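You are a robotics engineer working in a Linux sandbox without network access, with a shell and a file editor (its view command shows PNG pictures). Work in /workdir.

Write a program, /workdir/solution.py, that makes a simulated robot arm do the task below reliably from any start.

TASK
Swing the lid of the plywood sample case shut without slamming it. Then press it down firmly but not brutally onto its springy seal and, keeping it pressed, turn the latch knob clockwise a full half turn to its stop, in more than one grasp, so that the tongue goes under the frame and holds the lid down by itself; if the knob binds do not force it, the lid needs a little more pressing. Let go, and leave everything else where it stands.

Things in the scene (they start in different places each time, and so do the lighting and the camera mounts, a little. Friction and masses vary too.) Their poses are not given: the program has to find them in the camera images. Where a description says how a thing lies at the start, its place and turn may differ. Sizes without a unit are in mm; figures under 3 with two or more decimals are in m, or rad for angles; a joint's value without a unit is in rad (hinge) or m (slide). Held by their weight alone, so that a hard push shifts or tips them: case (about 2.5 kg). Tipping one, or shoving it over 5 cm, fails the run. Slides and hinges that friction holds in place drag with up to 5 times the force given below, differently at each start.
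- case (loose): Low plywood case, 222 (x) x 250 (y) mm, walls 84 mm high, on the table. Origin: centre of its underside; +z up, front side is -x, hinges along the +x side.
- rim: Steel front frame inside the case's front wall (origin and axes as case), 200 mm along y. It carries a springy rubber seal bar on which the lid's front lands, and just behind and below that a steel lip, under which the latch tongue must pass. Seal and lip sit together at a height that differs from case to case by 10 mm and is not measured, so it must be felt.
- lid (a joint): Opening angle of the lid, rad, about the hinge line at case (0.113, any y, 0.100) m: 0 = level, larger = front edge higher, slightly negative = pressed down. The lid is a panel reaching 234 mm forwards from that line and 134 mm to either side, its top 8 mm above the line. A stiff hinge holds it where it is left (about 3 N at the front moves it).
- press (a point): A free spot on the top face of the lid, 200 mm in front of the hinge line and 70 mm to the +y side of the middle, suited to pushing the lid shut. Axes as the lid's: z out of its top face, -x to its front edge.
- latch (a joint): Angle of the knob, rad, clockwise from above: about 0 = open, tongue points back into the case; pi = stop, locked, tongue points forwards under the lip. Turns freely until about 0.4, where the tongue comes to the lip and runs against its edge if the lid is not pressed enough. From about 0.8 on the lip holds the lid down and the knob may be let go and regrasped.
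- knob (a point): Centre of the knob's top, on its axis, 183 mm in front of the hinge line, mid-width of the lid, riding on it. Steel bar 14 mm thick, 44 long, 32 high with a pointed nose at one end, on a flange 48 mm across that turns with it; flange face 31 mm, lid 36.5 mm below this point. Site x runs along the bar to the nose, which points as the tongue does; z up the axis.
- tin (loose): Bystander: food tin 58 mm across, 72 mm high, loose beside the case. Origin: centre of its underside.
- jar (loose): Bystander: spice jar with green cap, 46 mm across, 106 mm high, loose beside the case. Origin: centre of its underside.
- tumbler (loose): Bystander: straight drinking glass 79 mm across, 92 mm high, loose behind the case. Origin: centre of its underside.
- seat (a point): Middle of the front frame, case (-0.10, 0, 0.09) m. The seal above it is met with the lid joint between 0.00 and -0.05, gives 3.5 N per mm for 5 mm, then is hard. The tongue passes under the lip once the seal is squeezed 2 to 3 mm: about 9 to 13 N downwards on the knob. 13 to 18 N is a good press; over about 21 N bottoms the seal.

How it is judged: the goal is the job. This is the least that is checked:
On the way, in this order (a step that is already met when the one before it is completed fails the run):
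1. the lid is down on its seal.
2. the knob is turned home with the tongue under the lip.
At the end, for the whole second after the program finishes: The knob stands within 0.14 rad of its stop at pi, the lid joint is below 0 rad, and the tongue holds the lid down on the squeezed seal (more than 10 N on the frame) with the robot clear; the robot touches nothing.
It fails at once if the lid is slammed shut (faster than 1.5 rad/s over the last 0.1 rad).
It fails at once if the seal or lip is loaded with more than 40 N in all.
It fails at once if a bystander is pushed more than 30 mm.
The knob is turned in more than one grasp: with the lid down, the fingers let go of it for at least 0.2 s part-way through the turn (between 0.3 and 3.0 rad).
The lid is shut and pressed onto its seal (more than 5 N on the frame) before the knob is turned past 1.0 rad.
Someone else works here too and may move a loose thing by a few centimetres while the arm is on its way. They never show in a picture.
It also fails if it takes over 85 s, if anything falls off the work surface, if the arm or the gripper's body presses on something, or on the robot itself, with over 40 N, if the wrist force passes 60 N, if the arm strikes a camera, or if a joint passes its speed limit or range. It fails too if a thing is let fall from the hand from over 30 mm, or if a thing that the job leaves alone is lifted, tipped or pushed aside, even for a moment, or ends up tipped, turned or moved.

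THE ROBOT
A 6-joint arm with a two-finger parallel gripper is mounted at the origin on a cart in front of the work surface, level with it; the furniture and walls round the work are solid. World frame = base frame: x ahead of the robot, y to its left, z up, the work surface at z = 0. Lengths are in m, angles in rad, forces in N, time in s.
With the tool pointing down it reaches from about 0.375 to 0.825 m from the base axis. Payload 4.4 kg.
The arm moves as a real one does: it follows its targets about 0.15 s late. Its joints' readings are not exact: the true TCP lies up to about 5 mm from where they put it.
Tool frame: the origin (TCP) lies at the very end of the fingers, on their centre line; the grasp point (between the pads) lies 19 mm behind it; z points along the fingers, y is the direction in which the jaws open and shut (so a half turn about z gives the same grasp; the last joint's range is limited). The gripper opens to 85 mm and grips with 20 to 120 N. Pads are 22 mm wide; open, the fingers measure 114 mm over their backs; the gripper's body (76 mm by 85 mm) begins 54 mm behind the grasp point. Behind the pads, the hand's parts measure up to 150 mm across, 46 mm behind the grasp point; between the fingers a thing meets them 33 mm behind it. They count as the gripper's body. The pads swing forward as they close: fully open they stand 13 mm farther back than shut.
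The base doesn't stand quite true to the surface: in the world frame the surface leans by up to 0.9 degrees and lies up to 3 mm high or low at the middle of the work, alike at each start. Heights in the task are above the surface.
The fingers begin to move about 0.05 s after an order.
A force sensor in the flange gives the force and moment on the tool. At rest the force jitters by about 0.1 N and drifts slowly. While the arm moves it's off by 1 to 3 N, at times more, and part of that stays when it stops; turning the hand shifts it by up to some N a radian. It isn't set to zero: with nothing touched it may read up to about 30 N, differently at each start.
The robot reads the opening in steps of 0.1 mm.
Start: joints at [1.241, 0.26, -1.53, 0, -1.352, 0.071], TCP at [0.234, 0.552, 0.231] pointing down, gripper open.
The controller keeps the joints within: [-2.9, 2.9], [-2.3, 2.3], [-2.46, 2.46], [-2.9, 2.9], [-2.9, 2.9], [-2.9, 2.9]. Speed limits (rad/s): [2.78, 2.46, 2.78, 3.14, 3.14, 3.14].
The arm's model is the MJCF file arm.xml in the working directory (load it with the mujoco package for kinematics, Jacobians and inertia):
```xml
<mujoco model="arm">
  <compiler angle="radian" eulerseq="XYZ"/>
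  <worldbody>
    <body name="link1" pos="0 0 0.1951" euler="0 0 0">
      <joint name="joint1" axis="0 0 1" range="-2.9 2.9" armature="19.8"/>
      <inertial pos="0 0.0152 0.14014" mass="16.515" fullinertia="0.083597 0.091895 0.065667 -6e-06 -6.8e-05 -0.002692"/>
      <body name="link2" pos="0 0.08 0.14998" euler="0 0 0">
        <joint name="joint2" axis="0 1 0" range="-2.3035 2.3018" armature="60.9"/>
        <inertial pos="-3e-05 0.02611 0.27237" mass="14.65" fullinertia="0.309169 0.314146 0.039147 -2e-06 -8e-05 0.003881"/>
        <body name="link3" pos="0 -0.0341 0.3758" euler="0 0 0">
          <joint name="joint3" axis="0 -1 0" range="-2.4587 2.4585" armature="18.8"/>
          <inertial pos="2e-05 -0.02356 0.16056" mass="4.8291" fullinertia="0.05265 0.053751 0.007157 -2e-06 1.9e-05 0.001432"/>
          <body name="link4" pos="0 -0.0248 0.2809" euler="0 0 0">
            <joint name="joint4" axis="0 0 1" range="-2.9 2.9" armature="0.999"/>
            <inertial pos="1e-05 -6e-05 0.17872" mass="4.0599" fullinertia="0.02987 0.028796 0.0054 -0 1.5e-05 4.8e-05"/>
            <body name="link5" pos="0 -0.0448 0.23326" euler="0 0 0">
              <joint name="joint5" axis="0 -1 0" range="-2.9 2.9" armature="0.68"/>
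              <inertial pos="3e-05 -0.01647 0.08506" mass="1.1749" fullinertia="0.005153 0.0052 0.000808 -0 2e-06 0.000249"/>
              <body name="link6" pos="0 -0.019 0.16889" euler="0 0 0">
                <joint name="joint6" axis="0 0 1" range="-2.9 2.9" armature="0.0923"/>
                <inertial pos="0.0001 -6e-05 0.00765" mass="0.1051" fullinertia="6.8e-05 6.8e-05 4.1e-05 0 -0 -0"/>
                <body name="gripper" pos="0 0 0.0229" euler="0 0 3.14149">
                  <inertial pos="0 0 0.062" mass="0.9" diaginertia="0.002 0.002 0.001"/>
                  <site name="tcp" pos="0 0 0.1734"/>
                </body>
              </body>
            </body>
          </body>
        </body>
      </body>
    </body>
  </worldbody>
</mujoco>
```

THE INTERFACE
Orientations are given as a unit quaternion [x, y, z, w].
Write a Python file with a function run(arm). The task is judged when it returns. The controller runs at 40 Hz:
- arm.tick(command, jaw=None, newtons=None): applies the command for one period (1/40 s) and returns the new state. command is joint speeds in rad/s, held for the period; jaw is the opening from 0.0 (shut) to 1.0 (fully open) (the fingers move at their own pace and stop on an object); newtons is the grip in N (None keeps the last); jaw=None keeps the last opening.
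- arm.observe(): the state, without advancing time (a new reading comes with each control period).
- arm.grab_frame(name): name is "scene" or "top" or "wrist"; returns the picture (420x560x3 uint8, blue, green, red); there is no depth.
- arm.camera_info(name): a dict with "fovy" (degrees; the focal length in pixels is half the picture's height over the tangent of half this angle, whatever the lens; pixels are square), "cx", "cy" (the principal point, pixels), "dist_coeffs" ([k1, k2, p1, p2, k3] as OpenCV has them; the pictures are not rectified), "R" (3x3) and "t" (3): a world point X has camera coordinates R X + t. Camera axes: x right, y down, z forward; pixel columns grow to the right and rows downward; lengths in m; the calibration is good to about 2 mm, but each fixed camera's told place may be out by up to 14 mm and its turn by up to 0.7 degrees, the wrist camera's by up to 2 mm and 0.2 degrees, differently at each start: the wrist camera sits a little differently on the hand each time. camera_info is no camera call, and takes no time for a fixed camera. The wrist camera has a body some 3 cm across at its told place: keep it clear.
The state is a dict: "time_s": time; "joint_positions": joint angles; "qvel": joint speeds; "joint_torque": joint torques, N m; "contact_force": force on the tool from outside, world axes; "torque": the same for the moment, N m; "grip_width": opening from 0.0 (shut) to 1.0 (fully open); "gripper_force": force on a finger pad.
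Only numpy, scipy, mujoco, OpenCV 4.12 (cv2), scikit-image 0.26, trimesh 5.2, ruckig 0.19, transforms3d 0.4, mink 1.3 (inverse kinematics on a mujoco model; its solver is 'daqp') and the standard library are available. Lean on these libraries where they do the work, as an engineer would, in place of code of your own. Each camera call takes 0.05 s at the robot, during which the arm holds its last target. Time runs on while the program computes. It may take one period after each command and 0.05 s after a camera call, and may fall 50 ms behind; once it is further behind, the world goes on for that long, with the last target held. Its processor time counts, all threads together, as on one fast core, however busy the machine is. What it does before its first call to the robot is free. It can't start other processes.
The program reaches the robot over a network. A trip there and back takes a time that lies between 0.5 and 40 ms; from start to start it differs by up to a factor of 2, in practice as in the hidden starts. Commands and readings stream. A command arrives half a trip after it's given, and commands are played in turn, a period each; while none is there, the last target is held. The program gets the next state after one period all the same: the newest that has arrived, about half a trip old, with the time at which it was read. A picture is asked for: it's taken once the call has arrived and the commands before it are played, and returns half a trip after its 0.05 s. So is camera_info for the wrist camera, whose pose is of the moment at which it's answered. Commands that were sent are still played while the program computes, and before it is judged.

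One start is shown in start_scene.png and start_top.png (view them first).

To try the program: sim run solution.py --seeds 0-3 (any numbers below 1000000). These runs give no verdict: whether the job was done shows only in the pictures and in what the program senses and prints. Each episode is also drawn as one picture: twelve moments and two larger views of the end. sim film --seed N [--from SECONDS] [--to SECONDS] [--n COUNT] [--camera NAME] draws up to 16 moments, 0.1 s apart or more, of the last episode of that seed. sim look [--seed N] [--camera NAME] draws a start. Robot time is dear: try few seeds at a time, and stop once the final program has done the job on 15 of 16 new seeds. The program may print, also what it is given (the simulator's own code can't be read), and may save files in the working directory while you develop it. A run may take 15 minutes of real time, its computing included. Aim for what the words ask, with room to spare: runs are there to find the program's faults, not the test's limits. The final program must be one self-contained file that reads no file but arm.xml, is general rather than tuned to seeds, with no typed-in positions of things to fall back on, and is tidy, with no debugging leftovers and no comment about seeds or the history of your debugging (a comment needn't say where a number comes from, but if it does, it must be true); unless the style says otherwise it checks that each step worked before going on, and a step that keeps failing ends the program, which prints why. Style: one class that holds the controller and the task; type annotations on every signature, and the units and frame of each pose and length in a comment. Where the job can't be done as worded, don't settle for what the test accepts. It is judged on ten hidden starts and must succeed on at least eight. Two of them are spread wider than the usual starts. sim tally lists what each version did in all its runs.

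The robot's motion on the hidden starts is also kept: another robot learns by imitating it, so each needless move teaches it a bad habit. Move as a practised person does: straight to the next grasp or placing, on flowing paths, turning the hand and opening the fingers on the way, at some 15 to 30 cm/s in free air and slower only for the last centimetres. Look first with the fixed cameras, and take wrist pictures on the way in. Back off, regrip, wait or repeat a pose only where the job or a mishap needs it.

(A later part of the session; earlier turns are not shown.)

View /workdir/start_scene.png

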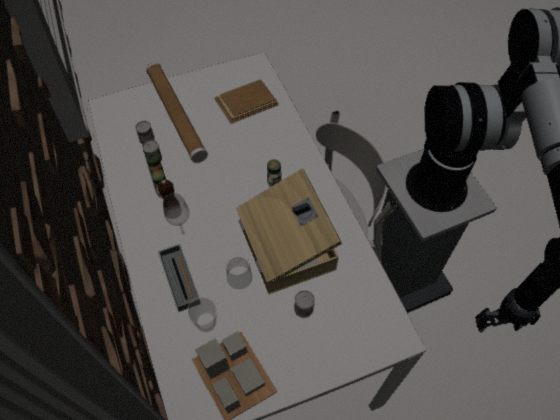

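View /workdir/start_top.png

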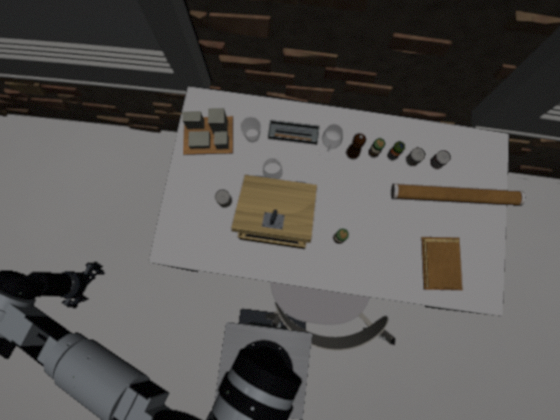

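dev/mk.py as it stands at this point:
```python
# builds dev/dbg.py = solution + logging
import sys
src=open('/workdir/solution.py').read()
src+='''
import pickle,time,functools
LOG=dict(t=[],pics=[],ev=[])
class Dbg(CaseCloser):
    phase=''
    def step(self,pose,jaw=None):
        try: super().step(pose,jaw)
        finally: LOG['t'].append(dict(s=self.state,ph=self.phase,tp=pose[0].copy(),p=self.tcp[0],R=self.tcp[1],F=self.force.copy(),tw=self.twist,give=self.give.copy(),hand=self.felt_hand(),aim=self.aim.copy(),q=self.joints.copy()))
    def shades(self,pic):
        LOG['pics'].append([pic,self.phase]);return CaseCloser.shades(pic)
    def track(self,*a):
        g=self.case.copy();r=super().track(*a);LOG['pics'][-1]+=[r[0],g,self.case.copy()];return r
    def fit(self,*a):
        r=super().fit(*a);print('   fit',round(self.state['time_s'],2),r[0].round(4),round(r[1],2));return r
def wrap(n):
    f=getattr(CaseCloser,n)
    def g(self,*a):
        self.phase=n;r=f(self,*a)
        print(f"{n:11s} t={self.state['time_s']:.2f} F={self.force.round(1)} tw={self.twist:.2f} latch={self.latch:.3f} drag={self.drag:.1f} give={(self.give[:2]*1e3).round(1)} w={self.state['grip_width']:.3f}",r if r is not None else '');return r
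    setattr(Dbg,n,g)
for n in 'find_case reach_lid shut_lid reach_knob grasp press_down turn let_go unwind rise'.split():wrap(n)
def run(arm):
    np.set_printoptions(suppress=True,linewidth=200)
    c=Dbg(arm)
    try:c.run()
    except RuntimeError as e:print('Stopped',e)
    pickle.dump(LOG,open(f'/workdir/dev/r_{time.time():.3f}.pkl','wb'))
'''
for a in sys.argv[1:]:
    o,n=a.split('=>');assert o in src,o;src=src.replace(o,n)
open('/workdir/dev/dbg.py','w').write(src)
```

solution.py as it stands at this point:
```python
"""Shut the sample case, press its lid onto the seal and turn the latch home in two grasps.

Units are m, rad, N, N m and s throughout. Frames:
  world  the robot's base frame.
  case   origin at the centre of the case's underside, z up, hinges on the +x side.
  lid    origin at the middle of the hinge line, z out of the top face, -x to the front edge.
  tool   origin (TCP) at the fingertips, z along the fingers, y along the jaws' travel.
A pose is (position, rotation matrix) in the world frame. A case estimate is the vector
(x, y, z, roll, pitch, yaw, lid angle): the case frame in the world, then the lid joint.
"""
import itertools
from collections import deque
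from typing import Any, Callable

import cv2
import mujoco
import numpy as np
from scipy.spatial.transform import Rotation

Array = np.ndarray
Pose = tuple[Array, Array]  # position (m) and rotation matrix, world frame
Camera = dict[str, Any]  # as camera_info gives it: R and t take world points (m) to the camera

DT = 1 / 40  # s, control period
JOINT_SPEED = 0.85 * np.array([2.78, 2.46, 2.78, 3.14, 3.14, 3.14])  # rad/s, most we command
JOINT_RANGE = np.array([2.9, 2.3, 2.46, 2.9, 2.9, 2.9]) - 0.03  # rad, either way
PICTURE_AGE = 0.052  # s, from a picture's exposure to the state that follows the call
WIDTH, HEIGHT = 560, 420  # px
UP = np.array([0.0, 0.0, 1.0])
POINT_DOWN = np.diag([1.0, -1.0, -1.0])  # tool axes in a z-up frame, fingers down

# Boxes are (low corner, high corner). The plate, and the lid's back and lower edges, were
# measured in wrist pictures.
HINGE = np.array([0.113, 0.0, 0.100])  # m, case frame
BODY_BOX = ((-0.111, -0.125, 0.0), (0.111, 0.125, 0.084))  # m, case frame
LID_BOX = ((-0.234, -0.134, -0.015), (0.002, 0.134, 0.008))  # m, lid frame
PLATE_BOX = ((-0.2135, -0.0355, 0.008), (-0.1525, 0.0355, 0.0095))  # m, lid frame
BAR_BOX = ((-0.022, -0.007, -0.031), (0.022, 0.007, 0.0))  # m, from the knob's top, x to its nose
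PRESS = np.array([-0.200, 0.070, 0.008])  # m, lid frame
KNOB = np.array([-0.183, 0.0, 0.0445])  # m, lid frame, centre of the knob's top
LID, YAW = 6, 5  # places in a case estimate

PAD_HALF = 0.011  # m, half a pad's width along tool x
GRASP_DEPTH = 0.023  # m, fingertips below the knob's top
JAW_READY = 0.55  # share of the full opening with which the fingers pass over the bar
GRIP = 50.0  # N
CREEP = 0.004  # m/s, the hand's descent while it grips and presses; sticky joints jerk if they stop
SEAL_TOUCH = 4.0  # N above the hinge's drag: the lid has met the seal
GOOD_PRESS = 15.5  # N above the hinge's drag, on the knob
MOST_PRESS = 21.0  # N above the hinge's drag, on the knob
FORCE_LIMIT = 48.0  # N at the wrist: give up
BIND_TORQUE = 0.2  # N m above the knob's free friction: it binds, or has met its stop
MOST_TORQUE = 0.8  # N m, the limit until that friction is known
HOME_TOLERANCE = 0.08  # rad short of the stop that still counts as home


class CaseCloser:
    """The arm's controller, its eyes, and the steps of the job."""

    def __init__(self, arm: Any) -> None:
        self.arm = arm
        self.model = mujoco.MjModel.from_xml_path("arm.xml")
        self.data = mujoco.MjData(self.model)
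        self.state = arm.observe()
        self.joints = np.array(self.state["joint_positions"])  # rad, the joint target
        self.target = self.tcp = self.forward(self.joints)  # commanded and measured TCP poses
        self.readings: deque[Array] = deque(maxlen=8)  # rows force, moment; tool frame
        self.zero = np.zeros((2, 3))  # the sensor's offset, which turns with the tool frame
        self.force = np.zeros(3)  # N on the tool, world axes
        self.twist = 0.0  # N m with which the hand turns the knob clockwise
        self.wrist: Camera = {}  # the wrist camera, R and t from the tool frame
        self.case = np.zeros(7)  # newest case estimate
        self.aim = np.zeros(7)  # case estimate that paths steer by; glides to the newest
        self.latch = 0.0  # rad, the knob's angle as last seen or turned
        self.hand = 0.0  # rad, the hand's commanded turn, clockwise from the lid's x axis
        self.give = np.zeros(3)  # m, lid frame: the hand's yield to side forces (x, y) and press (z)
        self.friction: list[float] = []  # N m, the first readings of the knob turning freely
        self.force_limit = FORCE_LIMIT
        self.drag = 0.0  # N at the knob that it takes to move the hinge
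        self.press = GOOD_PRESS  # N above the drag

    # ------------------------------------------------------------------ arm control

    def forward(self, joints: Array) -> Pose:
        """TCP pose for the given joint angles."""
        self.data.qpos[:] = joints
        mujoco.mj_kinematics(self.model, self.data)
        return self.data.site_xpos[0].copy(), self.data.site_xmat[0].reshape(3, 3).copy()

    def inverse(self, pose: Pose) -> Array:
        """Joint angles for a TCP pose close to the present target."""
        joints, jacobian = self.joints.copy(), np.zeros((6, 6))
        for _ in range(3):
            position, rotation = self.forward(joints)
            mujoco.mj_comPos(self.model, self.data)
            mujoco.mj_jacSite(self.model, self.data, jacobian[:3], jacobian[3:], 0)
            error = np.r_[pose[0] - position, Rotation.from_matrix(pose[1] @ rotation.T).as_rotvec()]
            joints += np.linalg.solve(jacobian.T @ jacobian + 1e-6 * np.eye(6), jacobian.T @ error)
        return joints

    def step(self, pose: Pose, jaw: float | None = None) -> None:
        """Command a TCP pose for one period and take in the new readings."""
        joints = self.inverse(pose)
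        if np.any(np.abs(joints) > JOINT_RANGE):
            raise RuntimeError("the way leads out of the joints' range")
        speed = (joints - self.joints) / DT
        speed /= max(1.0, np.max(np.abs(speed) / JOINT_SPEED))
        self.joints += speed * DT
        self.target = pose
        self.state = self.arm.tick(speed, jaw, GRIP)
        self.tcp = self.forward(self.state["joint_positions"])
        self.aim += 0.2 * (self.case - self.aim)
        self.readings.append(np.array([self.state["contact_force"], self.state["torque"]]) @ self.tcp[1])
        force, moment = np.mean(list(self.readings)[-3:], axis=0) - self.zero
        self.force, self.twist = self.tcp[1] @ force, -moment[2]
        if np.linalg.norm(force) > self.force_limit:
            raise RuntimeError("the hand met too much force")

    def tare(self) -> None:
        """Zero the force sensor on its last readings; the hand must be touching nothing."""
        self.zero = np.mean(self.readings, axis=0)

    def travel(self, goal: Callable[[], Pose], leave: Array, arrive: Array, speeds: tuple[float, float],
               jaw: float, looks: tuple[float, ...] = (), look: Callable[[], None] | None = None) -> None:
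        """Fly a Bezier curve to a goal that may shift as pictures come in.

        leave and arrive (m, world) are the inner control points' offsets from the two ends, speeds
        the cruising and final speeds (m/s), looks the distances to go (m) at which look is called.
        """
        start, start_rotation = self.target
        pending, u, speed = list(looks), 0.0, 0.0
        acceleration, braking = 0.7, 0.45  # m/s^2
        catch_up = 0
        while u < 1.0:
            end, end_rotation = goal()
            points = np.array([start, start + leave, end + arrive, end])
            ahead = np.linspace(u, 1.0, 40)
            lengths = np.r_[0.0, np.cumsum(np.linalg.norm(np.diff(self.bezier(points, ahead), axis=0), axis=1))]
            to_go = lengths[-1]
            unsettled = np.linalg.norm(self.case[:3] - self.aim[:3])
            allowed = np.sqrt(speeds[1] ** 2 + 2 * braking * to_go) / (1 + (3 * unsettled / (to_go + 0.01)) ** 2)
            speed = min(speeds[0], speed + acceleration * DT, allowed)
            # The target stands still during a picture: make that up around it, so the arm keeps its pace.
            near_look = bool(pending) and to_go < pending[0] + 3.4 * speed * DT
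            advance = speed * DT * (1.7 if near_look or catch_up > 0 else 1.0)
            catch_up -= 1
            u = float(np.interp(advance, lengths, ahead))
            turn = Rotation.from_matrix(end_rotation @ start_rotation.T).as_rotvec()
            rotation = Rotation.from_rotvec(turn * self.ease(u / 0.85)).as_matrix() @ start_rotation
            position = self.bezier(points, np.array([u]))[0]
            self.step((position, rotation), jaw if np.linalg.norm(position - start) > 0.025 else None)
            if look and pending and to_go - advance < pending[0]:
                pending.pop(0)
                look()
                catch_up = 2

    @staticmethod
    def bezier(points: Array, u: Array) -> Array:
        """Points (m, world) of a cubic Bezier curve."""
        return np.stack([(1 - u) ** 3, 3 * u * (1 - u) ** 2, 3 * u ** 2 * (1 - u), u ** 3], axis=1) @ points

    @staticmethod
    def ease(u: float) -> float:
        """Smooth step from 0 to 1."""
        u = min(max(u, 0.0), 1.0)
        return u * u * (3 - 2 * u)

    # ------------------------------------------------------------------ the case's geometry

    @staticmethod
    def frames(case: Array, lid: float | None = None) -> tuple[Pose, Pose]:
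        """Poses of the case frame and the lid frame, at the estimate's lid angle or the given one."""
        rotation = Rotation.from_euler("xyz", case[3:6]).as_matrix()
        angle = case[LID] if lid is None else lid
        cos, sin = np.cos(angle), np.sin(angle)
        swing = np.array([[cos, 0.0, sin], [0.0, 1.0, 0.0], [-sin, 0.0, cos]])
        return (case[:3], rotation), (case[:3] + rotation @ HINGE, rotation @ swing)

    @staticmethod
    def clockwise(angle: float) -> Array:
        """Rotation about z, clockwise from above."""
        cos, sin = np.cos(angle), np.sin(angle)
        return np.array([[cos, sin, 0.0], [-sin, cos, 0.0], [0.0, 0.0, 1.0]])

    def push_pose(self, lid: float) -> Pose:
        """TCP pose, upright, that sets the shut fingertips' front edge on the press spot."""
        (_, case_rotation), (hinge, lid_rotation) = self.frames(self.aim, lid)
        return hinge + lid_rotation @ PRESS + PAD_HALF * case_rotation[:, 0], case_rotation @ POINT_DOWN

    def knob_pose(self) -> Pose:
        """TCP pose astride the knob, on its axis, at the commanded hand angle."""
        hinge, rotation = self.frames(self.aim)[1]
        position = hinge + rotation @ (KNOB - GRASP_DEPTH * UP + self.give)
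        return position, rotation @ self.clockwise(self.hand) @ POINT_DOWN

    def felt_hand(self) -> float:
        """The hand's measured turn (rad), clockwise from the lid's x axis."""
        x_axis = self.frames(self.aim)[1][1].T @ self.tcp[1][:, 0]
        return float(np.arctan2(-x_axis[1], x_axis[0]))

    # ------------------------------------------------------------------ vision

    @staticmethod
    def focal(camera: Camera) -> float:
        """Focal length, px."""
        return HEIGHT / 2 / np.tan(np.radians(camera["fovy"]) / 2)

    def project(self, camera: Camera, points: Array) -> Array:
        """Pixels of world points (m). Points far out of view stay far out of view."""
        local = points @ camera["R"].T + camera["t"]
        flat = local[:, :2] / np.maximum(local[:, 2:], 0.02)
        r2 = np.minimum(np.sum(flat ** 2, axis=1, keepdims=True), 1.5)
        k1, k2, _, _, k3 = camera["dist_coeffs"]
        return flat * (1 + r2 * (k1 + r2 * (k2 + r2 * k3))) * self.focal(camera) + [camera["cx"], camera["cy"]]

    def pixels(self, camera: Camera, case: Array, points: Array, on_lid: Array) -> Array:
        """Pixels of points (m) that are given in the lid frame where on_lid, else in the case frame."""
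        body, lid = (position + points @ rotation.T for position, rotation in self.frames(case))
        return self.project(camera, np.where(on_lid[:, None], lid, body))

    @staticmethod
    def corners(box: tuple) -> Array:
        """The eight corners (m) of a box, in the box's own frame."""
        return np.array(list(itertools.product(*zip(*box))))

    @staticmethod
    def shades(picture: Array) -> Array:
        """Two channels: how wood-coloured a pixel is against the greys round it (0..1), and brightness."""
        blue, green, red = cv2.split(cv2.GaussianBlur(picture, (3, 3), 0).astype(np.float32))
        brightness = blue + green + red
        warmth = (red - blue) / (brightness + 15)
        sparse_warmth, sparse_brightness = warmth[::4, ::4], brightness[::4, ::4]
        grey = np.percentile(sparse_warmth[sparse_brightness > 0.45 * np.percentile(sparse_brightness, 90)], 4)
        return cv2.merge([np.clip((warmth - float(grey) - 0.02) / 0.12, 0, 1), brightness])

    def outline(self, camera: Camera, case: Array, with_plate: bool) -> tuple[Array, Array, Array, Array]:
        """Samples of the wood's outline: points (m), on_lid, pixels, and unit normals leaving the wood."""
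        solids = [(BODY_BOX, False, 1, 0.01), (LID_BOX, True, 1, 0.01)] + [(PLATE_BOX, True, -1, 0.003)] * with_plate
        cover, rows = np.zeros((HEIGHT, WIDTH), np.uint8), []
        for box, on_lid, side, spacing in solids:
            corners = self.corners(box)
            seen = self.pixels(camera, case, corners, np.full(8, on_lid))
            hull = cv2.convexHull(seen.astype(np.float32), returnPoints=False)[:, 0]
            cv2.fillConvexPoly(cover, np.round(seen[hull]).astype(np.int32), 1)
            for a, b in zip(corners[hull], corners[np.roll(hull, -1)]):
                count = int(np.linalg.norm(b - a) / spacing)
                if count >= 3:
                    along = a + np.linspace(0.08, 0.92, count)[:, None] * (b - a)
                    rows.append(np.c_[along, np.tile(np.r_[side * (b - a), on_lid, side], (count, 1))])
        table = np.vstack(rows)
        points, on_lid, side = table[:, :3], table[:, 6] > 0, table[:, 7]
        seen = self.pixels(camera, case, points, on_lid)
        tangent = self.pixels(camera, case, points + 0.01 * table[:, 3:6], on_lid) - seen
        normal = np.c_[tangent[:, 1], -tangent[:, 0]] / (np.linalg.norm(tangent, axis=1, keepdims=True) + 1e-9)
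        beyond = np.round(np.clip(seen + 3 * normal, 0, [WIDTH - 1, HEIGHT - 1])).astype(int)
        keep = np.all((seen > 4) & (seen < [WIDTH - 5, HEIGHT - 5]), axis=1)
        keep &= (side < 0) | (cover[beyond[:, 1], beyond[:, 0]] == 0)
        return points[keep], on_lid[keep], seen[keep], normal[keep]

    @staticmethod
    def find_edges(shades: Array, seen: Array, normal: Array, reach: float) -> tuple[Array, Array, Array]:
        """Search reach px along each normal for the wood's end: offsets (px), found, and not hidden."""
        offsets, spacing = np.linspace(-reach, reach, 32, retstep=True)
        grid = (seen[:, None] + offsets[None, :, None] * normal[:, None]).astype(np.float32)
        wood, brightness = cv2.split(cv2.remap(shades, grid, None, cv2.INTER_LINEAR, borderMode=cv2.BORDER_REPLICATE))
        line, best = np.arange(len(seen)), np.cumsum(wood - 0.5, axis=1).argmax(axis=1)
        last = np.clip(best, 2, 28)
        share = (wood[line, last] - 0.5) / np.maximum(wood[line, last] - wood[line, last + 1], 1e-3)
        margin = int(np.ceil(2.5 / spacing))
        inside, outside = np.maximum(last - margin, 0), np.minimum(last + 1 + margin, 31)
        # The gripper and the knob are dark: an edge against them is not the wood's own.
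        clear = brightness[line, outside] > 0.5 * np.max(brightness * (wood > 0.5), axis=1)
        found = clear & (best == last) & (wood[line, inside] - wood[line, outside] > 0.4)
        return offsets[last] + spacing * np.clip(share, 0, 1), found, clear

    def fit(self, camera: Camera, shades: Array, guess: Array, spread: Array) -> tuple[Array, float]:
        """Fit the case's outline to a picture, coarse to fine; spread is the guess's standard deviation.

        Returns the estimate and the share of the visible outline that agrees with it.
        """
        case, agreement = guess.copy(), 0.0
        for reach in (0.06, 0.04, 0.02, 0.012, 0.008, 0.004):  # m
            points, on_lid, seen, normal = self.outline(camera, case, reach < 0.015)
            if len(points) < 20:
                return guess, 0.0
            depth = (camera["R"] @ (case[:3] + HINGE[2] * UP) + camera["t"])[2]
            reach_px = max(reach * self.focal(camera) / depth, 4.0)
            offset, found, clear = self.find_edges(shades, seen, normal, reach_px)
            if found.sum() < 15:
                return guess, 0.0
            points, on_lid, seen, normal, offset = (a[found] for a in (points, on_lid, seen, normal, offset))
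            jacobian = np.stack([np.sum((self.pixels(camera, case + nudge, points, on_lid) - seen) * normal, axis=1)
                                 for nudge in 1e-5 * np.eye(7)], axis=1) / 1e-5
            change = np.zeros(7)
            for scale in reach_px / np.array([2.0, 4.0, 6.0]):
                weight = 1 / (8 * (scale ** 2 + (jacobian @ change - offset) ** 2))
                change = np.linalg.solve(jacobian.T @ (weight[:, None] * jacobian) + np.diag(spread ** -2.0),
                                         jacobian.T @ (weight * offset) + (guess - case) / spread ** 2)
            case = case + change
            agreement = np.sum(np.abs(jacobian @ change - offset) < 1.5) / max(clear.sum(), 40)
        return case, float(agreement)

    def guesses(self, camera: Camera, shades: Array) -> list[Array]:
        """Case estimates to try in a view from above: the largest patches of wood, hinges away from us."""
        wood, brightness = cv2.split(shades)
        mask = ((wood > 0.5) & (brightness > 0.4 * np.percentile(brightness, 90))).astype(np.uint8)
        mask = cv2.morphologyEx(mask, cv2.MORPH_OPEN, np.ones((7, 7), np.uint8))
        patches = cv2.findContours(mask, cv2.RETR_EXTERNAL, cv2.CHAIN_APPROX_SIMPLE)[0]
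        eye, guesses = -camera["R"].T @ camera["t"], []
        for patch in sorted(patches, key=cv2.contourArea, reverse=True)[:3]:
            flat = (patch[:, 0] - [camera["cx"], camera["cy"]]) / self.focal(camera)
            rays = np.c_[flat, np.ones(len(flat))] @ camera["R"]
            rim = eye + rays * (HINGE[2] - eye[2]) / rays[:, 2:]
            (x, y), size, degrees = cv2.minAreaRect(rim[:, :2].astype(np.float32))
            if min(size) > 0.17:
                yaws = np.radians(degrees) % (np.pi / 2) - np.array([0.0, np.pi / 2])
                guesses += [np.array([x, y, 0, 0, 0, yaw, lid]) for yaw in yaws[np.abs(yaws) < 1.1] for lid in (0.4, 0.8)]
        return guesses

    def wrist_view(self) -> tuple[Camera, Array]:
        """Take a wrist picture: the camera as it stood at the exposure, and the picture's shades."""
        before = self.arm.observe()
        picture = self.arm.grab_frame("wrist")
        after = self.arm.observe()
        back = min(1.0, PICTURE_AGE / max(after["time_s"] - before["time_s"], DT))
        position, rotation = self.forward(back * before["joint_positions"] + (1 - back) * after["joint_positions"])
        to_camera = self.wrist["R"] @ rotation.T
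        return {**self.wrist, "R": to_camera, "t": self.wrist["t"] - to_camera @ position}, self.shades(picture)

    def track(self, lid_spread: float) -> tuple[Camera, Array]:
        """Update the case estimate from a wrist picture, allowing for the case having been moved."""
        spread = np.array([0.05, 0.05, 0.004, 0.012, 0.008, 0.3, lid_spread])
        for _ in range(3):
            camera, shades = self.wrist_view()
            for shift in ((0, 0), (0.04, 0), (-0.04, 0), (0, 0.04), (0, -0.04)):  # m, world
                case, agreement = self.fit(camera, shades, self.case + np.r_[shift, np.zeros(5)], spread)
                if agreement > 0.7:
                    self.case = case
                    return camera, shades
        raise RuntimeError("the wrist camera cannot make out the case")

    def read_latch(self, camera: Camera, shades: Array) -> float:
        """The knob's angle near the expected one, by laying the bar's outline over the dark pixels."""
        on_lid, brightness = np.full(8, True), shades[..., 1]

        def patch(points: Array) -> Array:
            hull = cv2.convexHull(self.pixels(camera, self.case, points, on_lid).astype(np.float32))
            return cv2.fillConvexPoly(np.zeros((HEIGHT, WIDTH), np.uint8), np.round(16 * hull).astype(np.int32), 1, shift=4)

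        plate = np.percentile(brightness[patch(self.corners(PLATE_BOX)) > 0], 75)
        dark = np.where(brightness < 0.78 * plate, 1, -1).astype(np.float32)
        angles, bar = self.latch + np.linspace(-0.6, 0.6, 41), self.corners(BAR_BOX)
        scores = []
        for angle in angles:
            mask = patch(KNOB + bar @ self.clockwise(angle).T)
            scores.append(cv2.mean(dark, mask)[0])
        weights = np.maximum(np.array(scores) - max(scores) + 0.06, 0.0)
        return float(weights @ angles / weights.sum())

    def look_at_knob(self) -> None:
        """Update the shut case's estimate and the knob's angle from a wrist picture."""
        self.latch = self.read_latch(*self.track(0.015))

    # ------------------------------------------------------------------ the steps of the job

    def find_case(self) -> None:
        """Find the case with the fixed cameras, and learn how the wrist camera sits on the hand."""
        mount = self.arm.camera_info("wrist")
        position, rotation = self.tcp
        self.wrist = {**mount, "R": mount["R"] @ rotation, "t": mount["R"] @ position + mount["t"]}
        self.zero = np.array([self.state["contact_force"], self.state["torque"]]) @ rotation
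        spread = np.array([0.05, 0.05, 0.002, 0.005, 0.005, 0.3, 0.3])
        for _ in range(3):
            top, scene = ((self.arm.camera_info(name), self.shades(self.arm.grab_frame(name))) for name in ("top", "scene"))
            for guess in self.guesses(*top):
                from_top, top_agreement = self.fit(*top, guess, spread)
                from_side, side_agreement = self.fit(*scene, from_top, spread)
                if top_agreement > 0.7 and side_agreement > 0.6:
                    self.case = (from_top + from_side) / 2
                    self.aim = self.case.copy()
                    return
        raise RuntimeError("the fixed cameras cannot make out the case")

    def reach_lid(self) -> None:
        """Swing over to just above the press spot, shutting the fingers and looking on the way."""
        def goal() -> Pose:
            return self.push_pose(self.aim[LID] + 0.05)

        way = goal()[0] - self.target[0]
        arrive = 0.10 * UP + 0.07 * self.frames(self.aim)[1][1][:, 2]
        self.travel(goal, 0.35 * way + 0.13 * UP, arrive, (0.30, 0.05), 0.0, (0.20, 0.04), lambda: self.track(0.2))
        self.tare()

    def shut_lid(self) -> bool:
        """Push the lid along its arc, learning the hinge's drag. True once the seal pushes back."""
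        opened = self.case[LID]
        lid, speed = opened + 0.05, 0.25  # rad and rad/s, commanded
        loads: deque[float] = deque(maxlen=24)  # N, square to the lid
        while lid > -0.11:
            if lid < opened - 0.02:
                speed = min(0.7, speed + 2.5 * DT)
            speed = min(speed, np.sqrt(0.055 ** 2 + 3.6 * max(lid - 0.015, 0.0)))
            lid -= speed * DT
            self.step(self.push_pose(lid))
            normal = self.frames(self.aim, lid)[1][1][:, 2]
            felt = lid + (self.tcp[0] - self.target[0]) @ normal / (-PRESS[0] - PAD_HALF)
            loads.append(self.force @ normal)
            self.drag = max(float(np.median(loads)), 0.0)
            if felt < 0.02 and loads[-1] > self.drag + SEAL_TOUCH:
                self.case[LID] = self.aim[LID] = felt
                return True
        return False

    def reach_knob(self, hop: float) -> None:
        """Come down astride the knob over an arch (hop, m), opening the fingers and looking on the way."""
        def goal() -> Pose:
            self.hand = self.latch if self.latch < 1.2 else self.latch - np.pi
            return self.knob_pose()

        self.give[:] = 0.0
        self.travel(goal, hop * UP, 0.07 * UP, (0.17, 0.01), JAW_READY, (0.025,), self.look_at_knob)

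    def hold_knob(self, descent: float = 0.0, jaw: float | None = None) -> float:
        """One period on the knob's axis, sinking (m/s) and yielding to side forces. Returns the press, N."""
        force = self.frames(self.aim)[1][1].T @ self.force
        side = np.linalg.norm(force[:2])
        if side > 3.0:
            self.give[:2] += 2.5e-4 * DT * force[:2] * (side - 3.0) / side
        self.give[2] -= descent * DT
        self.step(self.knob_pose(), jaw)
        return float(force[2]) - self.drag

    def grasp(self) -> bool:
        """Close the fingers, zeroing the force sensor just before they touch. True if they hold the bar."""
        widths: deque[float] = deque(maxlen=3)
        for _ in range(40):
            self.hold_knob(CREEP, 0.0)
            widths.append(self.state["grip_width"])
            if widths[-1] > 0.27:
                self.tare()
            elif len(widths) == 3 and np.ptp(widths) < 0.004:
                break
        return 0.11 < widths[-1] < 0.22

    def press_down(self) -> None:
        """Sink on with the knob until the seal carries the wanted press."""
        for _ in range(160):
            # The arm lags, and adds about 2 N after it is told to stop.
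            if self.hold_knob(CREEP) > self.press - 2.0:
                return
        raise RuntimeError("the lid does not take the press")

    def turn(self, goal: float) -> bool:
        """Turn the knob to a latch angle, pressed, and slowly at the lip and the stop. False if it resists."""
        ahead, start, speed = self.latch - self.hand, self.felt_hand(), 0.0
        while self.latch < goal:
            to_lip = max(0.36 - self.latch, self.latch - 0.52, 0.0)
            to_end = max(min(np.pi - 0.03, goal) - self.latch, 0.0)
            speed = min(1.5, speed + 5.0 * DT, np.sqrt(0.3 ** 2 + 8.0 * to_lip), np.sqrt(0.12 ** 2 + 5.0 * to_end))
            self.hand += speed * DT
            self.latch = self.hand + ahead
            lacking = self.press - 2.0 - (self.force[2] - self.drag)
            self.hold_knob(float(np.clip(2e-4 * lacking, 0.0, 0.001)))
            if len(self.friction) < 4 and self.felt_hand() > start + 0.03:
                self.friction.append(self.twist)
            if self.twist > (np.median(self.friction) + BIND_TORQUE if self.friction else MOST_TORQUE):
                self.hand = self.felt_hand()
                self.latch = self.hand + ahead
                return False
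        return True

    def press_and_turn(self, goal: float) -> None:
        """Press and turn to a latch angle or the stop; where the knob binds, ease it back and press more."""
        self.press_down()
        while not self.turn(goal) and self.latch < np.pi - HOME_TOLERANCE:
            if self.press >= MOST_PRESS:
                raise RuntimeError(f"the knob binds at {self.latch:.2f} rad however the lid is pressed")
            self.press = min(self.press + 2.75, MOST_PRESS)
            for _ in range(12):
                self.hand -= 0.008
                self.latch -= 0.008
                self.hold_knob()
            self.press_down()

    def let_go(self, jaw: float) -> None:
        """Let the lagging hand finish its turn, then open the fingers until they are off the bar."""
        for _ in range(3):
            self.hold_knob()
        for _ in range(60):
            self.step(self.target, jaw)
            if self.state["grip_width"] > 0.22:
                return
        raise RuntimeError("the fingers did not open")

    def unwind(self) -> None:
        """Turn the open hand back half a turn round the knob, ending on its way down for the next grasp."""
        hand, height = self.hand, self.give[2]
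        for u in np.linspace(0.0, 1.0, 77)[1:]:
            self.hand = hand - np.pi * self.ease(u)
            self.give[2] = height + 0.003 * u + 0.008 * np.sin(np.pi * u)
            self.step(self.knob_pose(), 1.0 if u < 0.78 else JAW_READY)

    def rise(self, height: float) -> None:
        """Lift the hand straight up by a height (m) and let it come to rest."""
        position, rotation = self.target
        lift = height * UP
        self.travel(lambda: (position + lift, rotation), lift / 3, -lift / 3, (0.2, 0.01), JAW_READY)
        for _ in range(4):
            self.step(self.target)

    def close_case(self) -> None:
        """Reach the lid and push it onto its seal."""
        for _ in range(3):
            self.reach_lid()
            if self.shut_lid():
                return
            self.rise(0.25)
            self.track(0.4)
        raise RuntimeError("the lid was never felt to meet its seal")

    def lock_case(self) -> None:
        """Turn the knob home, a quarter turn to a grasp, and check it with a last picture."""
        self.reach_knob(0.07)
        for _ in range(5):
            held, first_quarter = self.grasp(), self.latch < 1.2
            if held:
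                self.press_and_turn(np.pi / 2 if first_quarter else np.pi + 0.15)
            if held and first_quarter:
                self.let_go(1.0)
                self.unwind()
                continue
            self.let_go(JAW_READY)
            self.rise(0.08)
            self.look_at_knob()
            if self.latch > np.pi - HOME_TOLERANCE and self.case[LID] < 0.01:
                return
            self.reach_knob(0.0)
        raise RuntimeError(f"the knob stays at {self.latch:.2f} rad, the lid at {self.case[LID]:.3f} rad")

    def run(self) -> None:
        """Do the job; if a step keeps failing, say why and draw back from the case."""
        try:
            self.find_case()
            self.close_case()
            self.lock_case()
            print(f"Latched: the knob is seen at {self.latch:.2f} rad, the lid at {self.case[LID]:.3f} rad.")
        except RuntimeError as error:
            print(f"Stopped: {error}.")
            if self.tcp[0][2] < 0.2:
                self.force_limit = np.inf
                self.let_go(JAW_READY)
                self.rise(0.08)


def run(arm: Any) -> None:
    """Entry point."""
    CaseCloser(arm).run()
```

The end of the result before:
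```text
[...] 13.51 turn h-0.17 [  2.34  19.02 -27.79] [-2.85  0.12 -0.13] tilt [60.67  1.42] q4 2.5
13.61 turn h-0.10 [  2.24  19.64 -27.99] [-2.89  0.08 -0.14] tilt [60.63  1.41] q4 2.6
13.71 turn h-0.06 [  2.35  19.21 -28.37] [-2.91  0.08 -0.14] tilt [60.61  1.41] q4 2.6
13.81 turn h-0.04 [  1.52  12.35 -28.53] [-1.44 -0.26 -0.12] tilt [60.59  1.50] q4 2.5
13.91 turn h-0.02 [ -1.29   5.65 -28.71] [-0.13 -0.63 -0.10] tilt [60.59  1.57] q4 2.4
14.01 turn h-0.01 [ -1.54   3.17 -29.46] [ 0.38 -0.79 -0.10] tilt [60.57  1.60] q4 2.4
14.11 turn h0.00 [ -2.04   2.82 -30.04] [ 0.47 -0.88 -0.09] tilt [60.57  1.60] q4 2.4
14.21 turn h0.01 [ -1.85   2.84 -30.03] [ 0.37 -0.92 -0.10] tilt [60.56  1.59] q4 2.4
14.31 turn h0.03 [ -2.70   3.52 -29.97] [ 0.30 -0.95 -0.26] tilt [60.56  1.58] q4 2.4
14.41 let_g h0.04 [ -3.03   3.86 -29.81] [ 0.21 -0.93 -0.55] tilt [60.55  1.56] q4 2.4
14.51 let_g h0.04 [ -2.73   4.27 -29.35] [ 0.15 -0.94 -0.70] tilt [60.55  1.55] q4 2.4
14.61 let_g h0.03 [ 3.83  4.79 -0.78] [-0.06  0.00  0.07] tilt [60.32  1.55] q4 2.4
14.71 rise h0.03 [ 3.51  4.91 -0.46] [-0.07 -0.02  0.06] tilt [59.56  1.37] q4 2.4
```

```bash
cd /workdir; cat > dev/ed.py <<'E'
s=open('solution.py').read()
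def rep(a,b):
    global s
    assert s.count(a)==1,a
    s=s.replace(a,b)
rep('''        self.give = np.zeros(3)  # m, lid frame: the hand's yield to side forces (x, y) and press (z)
''','''        self.depth = GRASP_DEPTH  # m, commanded, of the fingertips below the knob's top as last seen
''')
rep("KNOB - GRASP_DEPTH * UP + self.give","KNOB - self.depth * UP")
rep("self.give[:] = 0.0","self.depth = GRASP_DEPTH")
rep('''        self.press = GOOD_PRESS  # N above the drag
''','')
rep('''CREEP = 0.004  # m/s, the hand's descent while it grips and presses; sticky joints jerk if they stop''','''CREEP = 0.004  # m/s, the hand's descent while it presses''')
rep('''GOOD_PRESS = 15.5  # N above the hinge's drag, on the knob
MOST_PRESS = 21.0  # N above the hinge's drag, on the knob
''','''# Presses are N down on the knob, above the hinge's drag.
GOOD_PRESS = 15.0  # takes the tongue under the lip
HOLD_PRESS = 12.5  # keeps the lid pressed once the lip holds it
MOST_PRESS = 20.0  # is about to bottom the seal
''')
a=s.index("    def hold_knob(");b=s.index("    def let_go(")
s=s[:a]+'''    def hold_knob(self, descent: float = 0.0, jaw: float | None = None) -> float:
        """One period on the knob's axis, sinking at a speed (m/s). Returns the press on the seal, N."""
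        self.depth += descent * DT
        self.step(self.knob_pose(), jaw)
        force = self.frames(self.aim)[1][1].T @ self.force
        # The pads hold the bar above the hinge line, so a pull to the front also presses.
        return float(force[2] + force[0] * (KNOB[2] - GRASP_DEPTH / 2) / -KNOB[0]) - self.drag

    def grasp(self) -> bool:
        """Close the fingers, zeroing the force sensor just before they touch. True if they hold the bar."""
        widths: deque[float] = deque(maxlen=3)
        for _ in range(40):
            self.hold_knob(CREEP / 2, 0.0)
            widths.append(self.state["grip_width"])
            if widths[-1] > 0.27:
                self.tare()
            elif len(widths) == 3 and np.ptp(widths) < 0.004:
                break
        return 0.11 < widths[-1] < 0.22

    def press_down(self, press: float) -> None:
        """Sink with the knob until the seal carries a press (N)."""
        for _ in range(160):
            # The arm lags, and adds about 2 N after it is told to stop.
            if self.hold_knob(CREEP) > press - 2.0:
                return
        raise RuntimeError("the lid does not take the press")

    def turn(self, goal: float) -> bool:
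        """Turn the knob to a latch angle, slowly at the lip and the stop. False if it resists.

        Only the last joint moves: the stiff arm keeps the seal squeezed by standing still.
        """
        ahead, start, speed = self.latch - self.hand, self.felt_hand(), 0.0
        while self.latch < goal:
            to_lip = max(0.36 - self.latch, self.latch - 0.52, 0.0)
            to_end = max(min(np.pi - 0.03, goal) - self.latch, 0.0)
            speed = min(1.5, speed + 5.0 * DT, np.sqrt(0.3 ** 2 + 8.0 * to_lip), np.sqrt(0.12 ** 2 + 5.0 * to_end))
            self.hand += speed * DT
            self.latch = self.hand + ahead
            self.hold_knob()
            if len(self.friction) < 4 and self.felt_hand() > start + 0.03:
                self.friction.append(self.twist)
            if self.twist > (np.median(self.friction) + BIND_TORQUE if self.friction else MOST_TORQUE):
                self.hand = self.felt_hand()
                self.latch = self.hand + ahead
                return False
        return True

    def press_and_turn(self, press: float, goal: float) -> None:
        """Press (N) and turn to a latch angle or the stop; where the knob binds, ease it back and press more."""
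        self.press_down(press)
        while not self.turn(goal) and self.latch < np.pi - HOME_TOLERANCE:
            if press >= MOST_PRESS:
                raise RuntimeError(f"the knob binds at {self.latch:.2f} rad however the lid is pressed")
            press += 2.5
            for _ in range(12):
                self.hand -= 0.008
                self.latch -= 0.008
                self.hold_knob()
            self.press_down(press)

'''+s[b:]
a=s.index("    def unwind(");b=s.index("    def rise(")
s=s[:a]+'''    def unwind(self) -> None:
        """Turn the open hand back half a turn round the knob, narrowing the fingers as it lines up."""
        hand = self.hand
        self.depth -= 0.001
        for u in np.linspace(0.0, 1.0, 77)[1:]:
            self.hand = hand - np.pi * self.ease(u)
            self.step(self.knob_pose(), 1.0 if u < 0.78 else JAW_READY)

'''+s[b:]
rep('''            if held:
                self.press_and_turn(np.pi / 2 if first_quarter else np.pi + 0.15)
            if held and first_quarter:
                self.let_go(1.0)
                self.unwind()
                continue
''','''            if held and first_quarter:
                self.press_and_turn(GOOD_PRESS, np.pi / 2)
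                self.let_go(1.0)
                self.unwind()
                continue
            if held:
                self.press_and_turn(HOLD_PRESS, np.pi + 0.15)
''')
rep('''        plate = np.percentile(brightness[patch(self.corners(PLATE_BOX)) > 0], 75)
        dark = np.where(brightness < 0.78 * plate, 1, -1).astype(np.float32)
''','''        plate = np.percentile(brightness[patch(self.corners(PLATE_BOX)) > 0], 65)
        top = np.median(brightness[patch(KNOB + 0.004 * np.sign(self.corners(BAR_BOX)) * [1, 1, 0]) > 0])
        dark = np.where((brightness < (plate + top) / 2) & (shades[..., 0] < 0.8), 1, -1).astype(np.float32)
''')
rep("return float(weights @ angles / weights.sum())","return max(float(weights @ angles / weights.sum()), 0.0)")
rep("(0.20, 0.04)","(0.16, 0.04)")
open('solution.py','w').write(s)
s=open('dev/mk.py').read()
s=s.replace("give=self.give.copy(),","").replace("give={(self.give[:2]*1e3).round(1)}","depth={self.depth*1e3:.1f} maxFz={max([0]+[r['F'][2] for r in LOG['t'] if r['ph']==n][-110:]):.1f} maxtw={max([0]+[r['tw'] for r in LOG['t'] if r['ph']==n]):.2f}")
open('dev/mk.py','w').write(s)
E
python dev/ed.py; cat > dev/ov2.py <<'E'
import sys,glob,pickle,numpy as np,cv2
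sys.path.insert(0,'.');import solution as S
C=S.CaseCloser.__new__(S.CaseCloser);rows=[]
for f in sorted(glob.glob('dev/r_*'))[-int(sys.argv[1]):]:
    L=pickle.load(open(f,'rb'));t=[]
    for im,ph,cam,g,e in [p for p in L['pics'] if len(p)>2][:4]:
        o=im.copy()
        for q in C.outline(cam,e,True)[2]:cv2.circle(o,tuple(np.round(q).astype(int)),1,(0,0,255),-1)
        t.append(o)
    while len(t)<4:t.append(t[0]*0)
    rows.append(np.hstack(t))
cv2.imwrite('dev/o.png',np.vstack(rows))
E
python dev/ov2.py 2; python dev/mk.py; sim run dev/dbg.py --seeds 2-3
```

View /workdir/dev/o.png

```text
seed 2: ran (17.5 s, 0.05 s of it while the program computed)
  peaks (forces smoothed over 0.04 s; joint_speed as a share of its limit): {'wrist_N': 33.38, 'joint_speed': 0.78}
  printed:
       fit 0.0 [ 0.5359 -0.0709 -0.0006  0.0004 -0.0007  0.0699  0.565 ] 0.97
       fit 0.0 [ 0.5215 -0.0489 -0.0016  0.001   0.0012  0.0492  0.58  ] 0.84
    find_case   t=0.00 F=[0. 0. 0.] tw=0.00 latch=0.000 drag=0.0 depth=23.0 maxFz=0.0 maxtw=0.00 w=1.000 
       fit 2.1 [ 0.5169 -0.079  -0.0032  0.0051 -0.0027  0.0554  0.5883] 1.0
       fit 2.57 [ 0.5173 -0.0747 -0.0042  0.0083 -0.0022  0.0613  0.5874] 0.91
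    reach_lid   t=2.93 F=[ 0.4 -3.1 -0.4] tw=0.01 latch=0.000 drag=0.0 depth=23.0 maxFz=1.1 maxtw=0.02 w=0.000 
    shut_lid    t=4.98 F=[-5.4 -4.2  9.1] tw=-0.02 latch=0.000 drag=5.1 depth=23.0 maxFz=9.1 maxtw=0.03 w=0.000 True
       fit 5.76 [ 0.5178 -0.0761 -0.0058  0.0066 -0.0053  0.0588 -0.0197] 0.86
    reach_knob  t=6.11 F=[ 1.  -0.3  1.2] tw=0.01 latch=0.124 drag=5.1 depth=23.0 maxFz=14.6 maxtw=0.01 w=0.550 
    grasp       t=6.51 F=[-6.  -2.4  7. ] tw=-0.23 latch=0.124 drag=5.1 depth=23.8 maxFz=9.6 maxtw=0.01 w=0.156 True
    press_down  t=8.36 F=[-14.3   0.6  20.3] tw=-0.09 latch=0.124 drag=5.1 depth=31.2 maxFz=20.3 maxtw=0.00 w=0.156 
    turn        t=10.33 F=[10.   7.7 23.8] tw=0.38 latch=1.572 drag=5.1 depth=31.2 maxFz=28.7 maxtw=0.39 w=0.155 True
    let_go      t=10.56 F=[ 3.3 -0.5  5.6] tw=0.09 latch=1.572 drag=5.1 depth=31.2 maxFz=23.8 maxtw=0.38 w=0.238 
    unwind      t=12.46 F=[-5.3 -1.   0.8] tw=-0.03 latch=1.572 drag=5.1 depth=30.2 maxFz=1.5 maxtw=0.06 w=0.550 
    grasp       t=12.86 F=[-9.5 -1.1 12.9] tw=0.14 latch=1.572 drag=5.1 depth=31.0 maxFz=12.9 maxtw=0.14 w=0.155 True
    press_down  t=13.01 F=[-7.1 -1.  16.7] tw=0.10 latch=1.572 drag=5.1 depth=31.6 maxFz=20.3 maxtw=0.13 w=0.155 
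    turn        t=15.01 F=[  6.  -13.6  18. ] tw=0.50 latch=3.161 drag=5.1 depth=31.6 maxFz=28.5 maxtw=0.50 w=0.155 False
    let_go      t=15.23 F=[ 1.4 -7.   9.3] tw=0.16 latch=3.161 drag=5.1 depth=31.6 maxFz=23.8 maxtw=0.78 w=0.238 
    rise        t=16.03 F=[ 0.5 -5.6 -4.6] tw=0.01 latch=3.161 drag=5.1 depth=31.6 maxFz=6.7 maxtw=0.03 w=0.550 
       fit 16.03 [ 0.5152 -0.076  -0.0045  0.0061 -0.0075  0.0548 -0.0255] 0.91
    Latched: the knob is seen at 3.11 rad, the lid at -0.025 rad.
seed 3: ran (17.65 s)
  peaks (forces smoothed over 0.04 s; joint_speed as a share of its limit): {'wrist_N': 47.41, 'joint_speed': 0.78}
  printed:
       fit 0.0 [ 0.5392 -0.0068 -0.0007  0.0002 -0.0005 -0.2189  0.3681] 0.99
       fit 0.0 [ 0.5444 -0.0007 -0.0011  0.0014 -0.002  -0.2093  0.351 ] 1.0
    find_case   t=0.00 F=[0. 0. 0.] tw=0.00 latch=0.000 drag=0.0 depth=23.0 maxFz=0.0 maxtw=0.00 w=1.000 
       fit 1.93 [ 0.5353  0.0031 -0.002   0.0086 -0.0034 -0.2249  0.3905] 0.99
       fit 2.39 [ 0.5352  0.0057 -0.0023  0.0149 -0.0033 -0.2199  0.3897] 0.93
    reach_lid   t=2.76 F=[ 3.4  2.2 -0.3] tw=0.03 latch=0.000 drag=0.0 depth=23.0 maxFz=0.5 maxtw=0.03 w=0.000 
    shut_lid    t=4.76 F=[ 1.  -4.5  9.3] tw=-0.03 latch=0.000 drag=4.2 depth=23.0 maxFz=9.3 maxtw=0.02 w=0.000 True
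       fit 5.53 [ 0.5353  0.0033 -0.0041  0.0111 -0.0052 -0.2246 -0.0369] 0.82
    reach_knob  t=5.88 F=[-0.3  0.4 -0.2] tw=0.00 latch=0.053 drag=4.2 depth=23.0 maxFz=16.0 maxtw=0.01 w=0.550 
    grasp       t=6.28 F=[-5.1 -1.8 -0.1] tw=-0.02 latch=0.053 drag=4.2 depth=23.8 maxFz=2.6 maxtw=0.00 w=0.155 True
    press_down  t=8.38 F=[-15.   -0.3  19.4] tw=-0.11 latch=0.053 drag=4.2 depth=32.2 maxFz=19.4 maxtw=0.00 w=0.155 
    turn        t=10.43 F=[12.4  7.2 13. ] tw=0.14 latch=1.574 drag=4.2 depth=32.2 maxFz=23.1 maxtw=0.16 w=0.155 True
    let_go      t=10.66 F=[7.1 3.2 2.4] tw=0.03 latch=1.574 drag=4.2 depth=32.2 maxFz=13.9 maxtw=0.14 w=0.238 
    unwind      t=12.56 F=[ 2.3 -3.7  0.3] tw=-0.03 latch=1.574 drag=4.2 depth=31.2 maxFz=0.9 maxtw=0.02 w=0.550 
    grasp       t=12.96 F=[-2.6  4.4 14.3] tw=0.06 latch=1.574 drag=4.2 depth=32.0 maxFz=14.3 maxtw=0.09 w=0.155 True
    press_down  t=13.28 F=[-3.4  4.2 17.1] tw=0.01 latch=1.574 drag=4.2 depth=33.3 maxFz=19.4 maxtw=0.04 w=0.155 
    turn        t=15.21 F=[  9.8 -18.   25.3] tw=0.37 latch=3.150 drag=4.2 depth=33.3 maxFz=37.9 maxtw=0.37 w=0.156 False
    let_go      t=15.43 F=[ 6.7 -4.2 14.7] tw=0.17 latch=3.150 drag=4.2 depth=33.3 maxFz=25.9 maxtw=0.70 w=0.237 
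    rise        t=16.23 F=[ 3.9 -1.9 -8.1] tw=0.03 latch=3.150 drag=4.2 depth=33.3 maxFz=9.8 maxtw=0.04 w=0.550 
       fit 16.23 [ 0.5363  0.0029 -0.0029  0.0093 -0.0065 -0.2191 -0.0396] 0.9
    Latched: the knob is seen at 3.11 rad, the lid at -0.040 rad.
seed 2 drawn, picture: /workdir/pics/film_19_2.png
seed 3 drawn, picture: /workdir/pics/film_19_3.png
2 run
```

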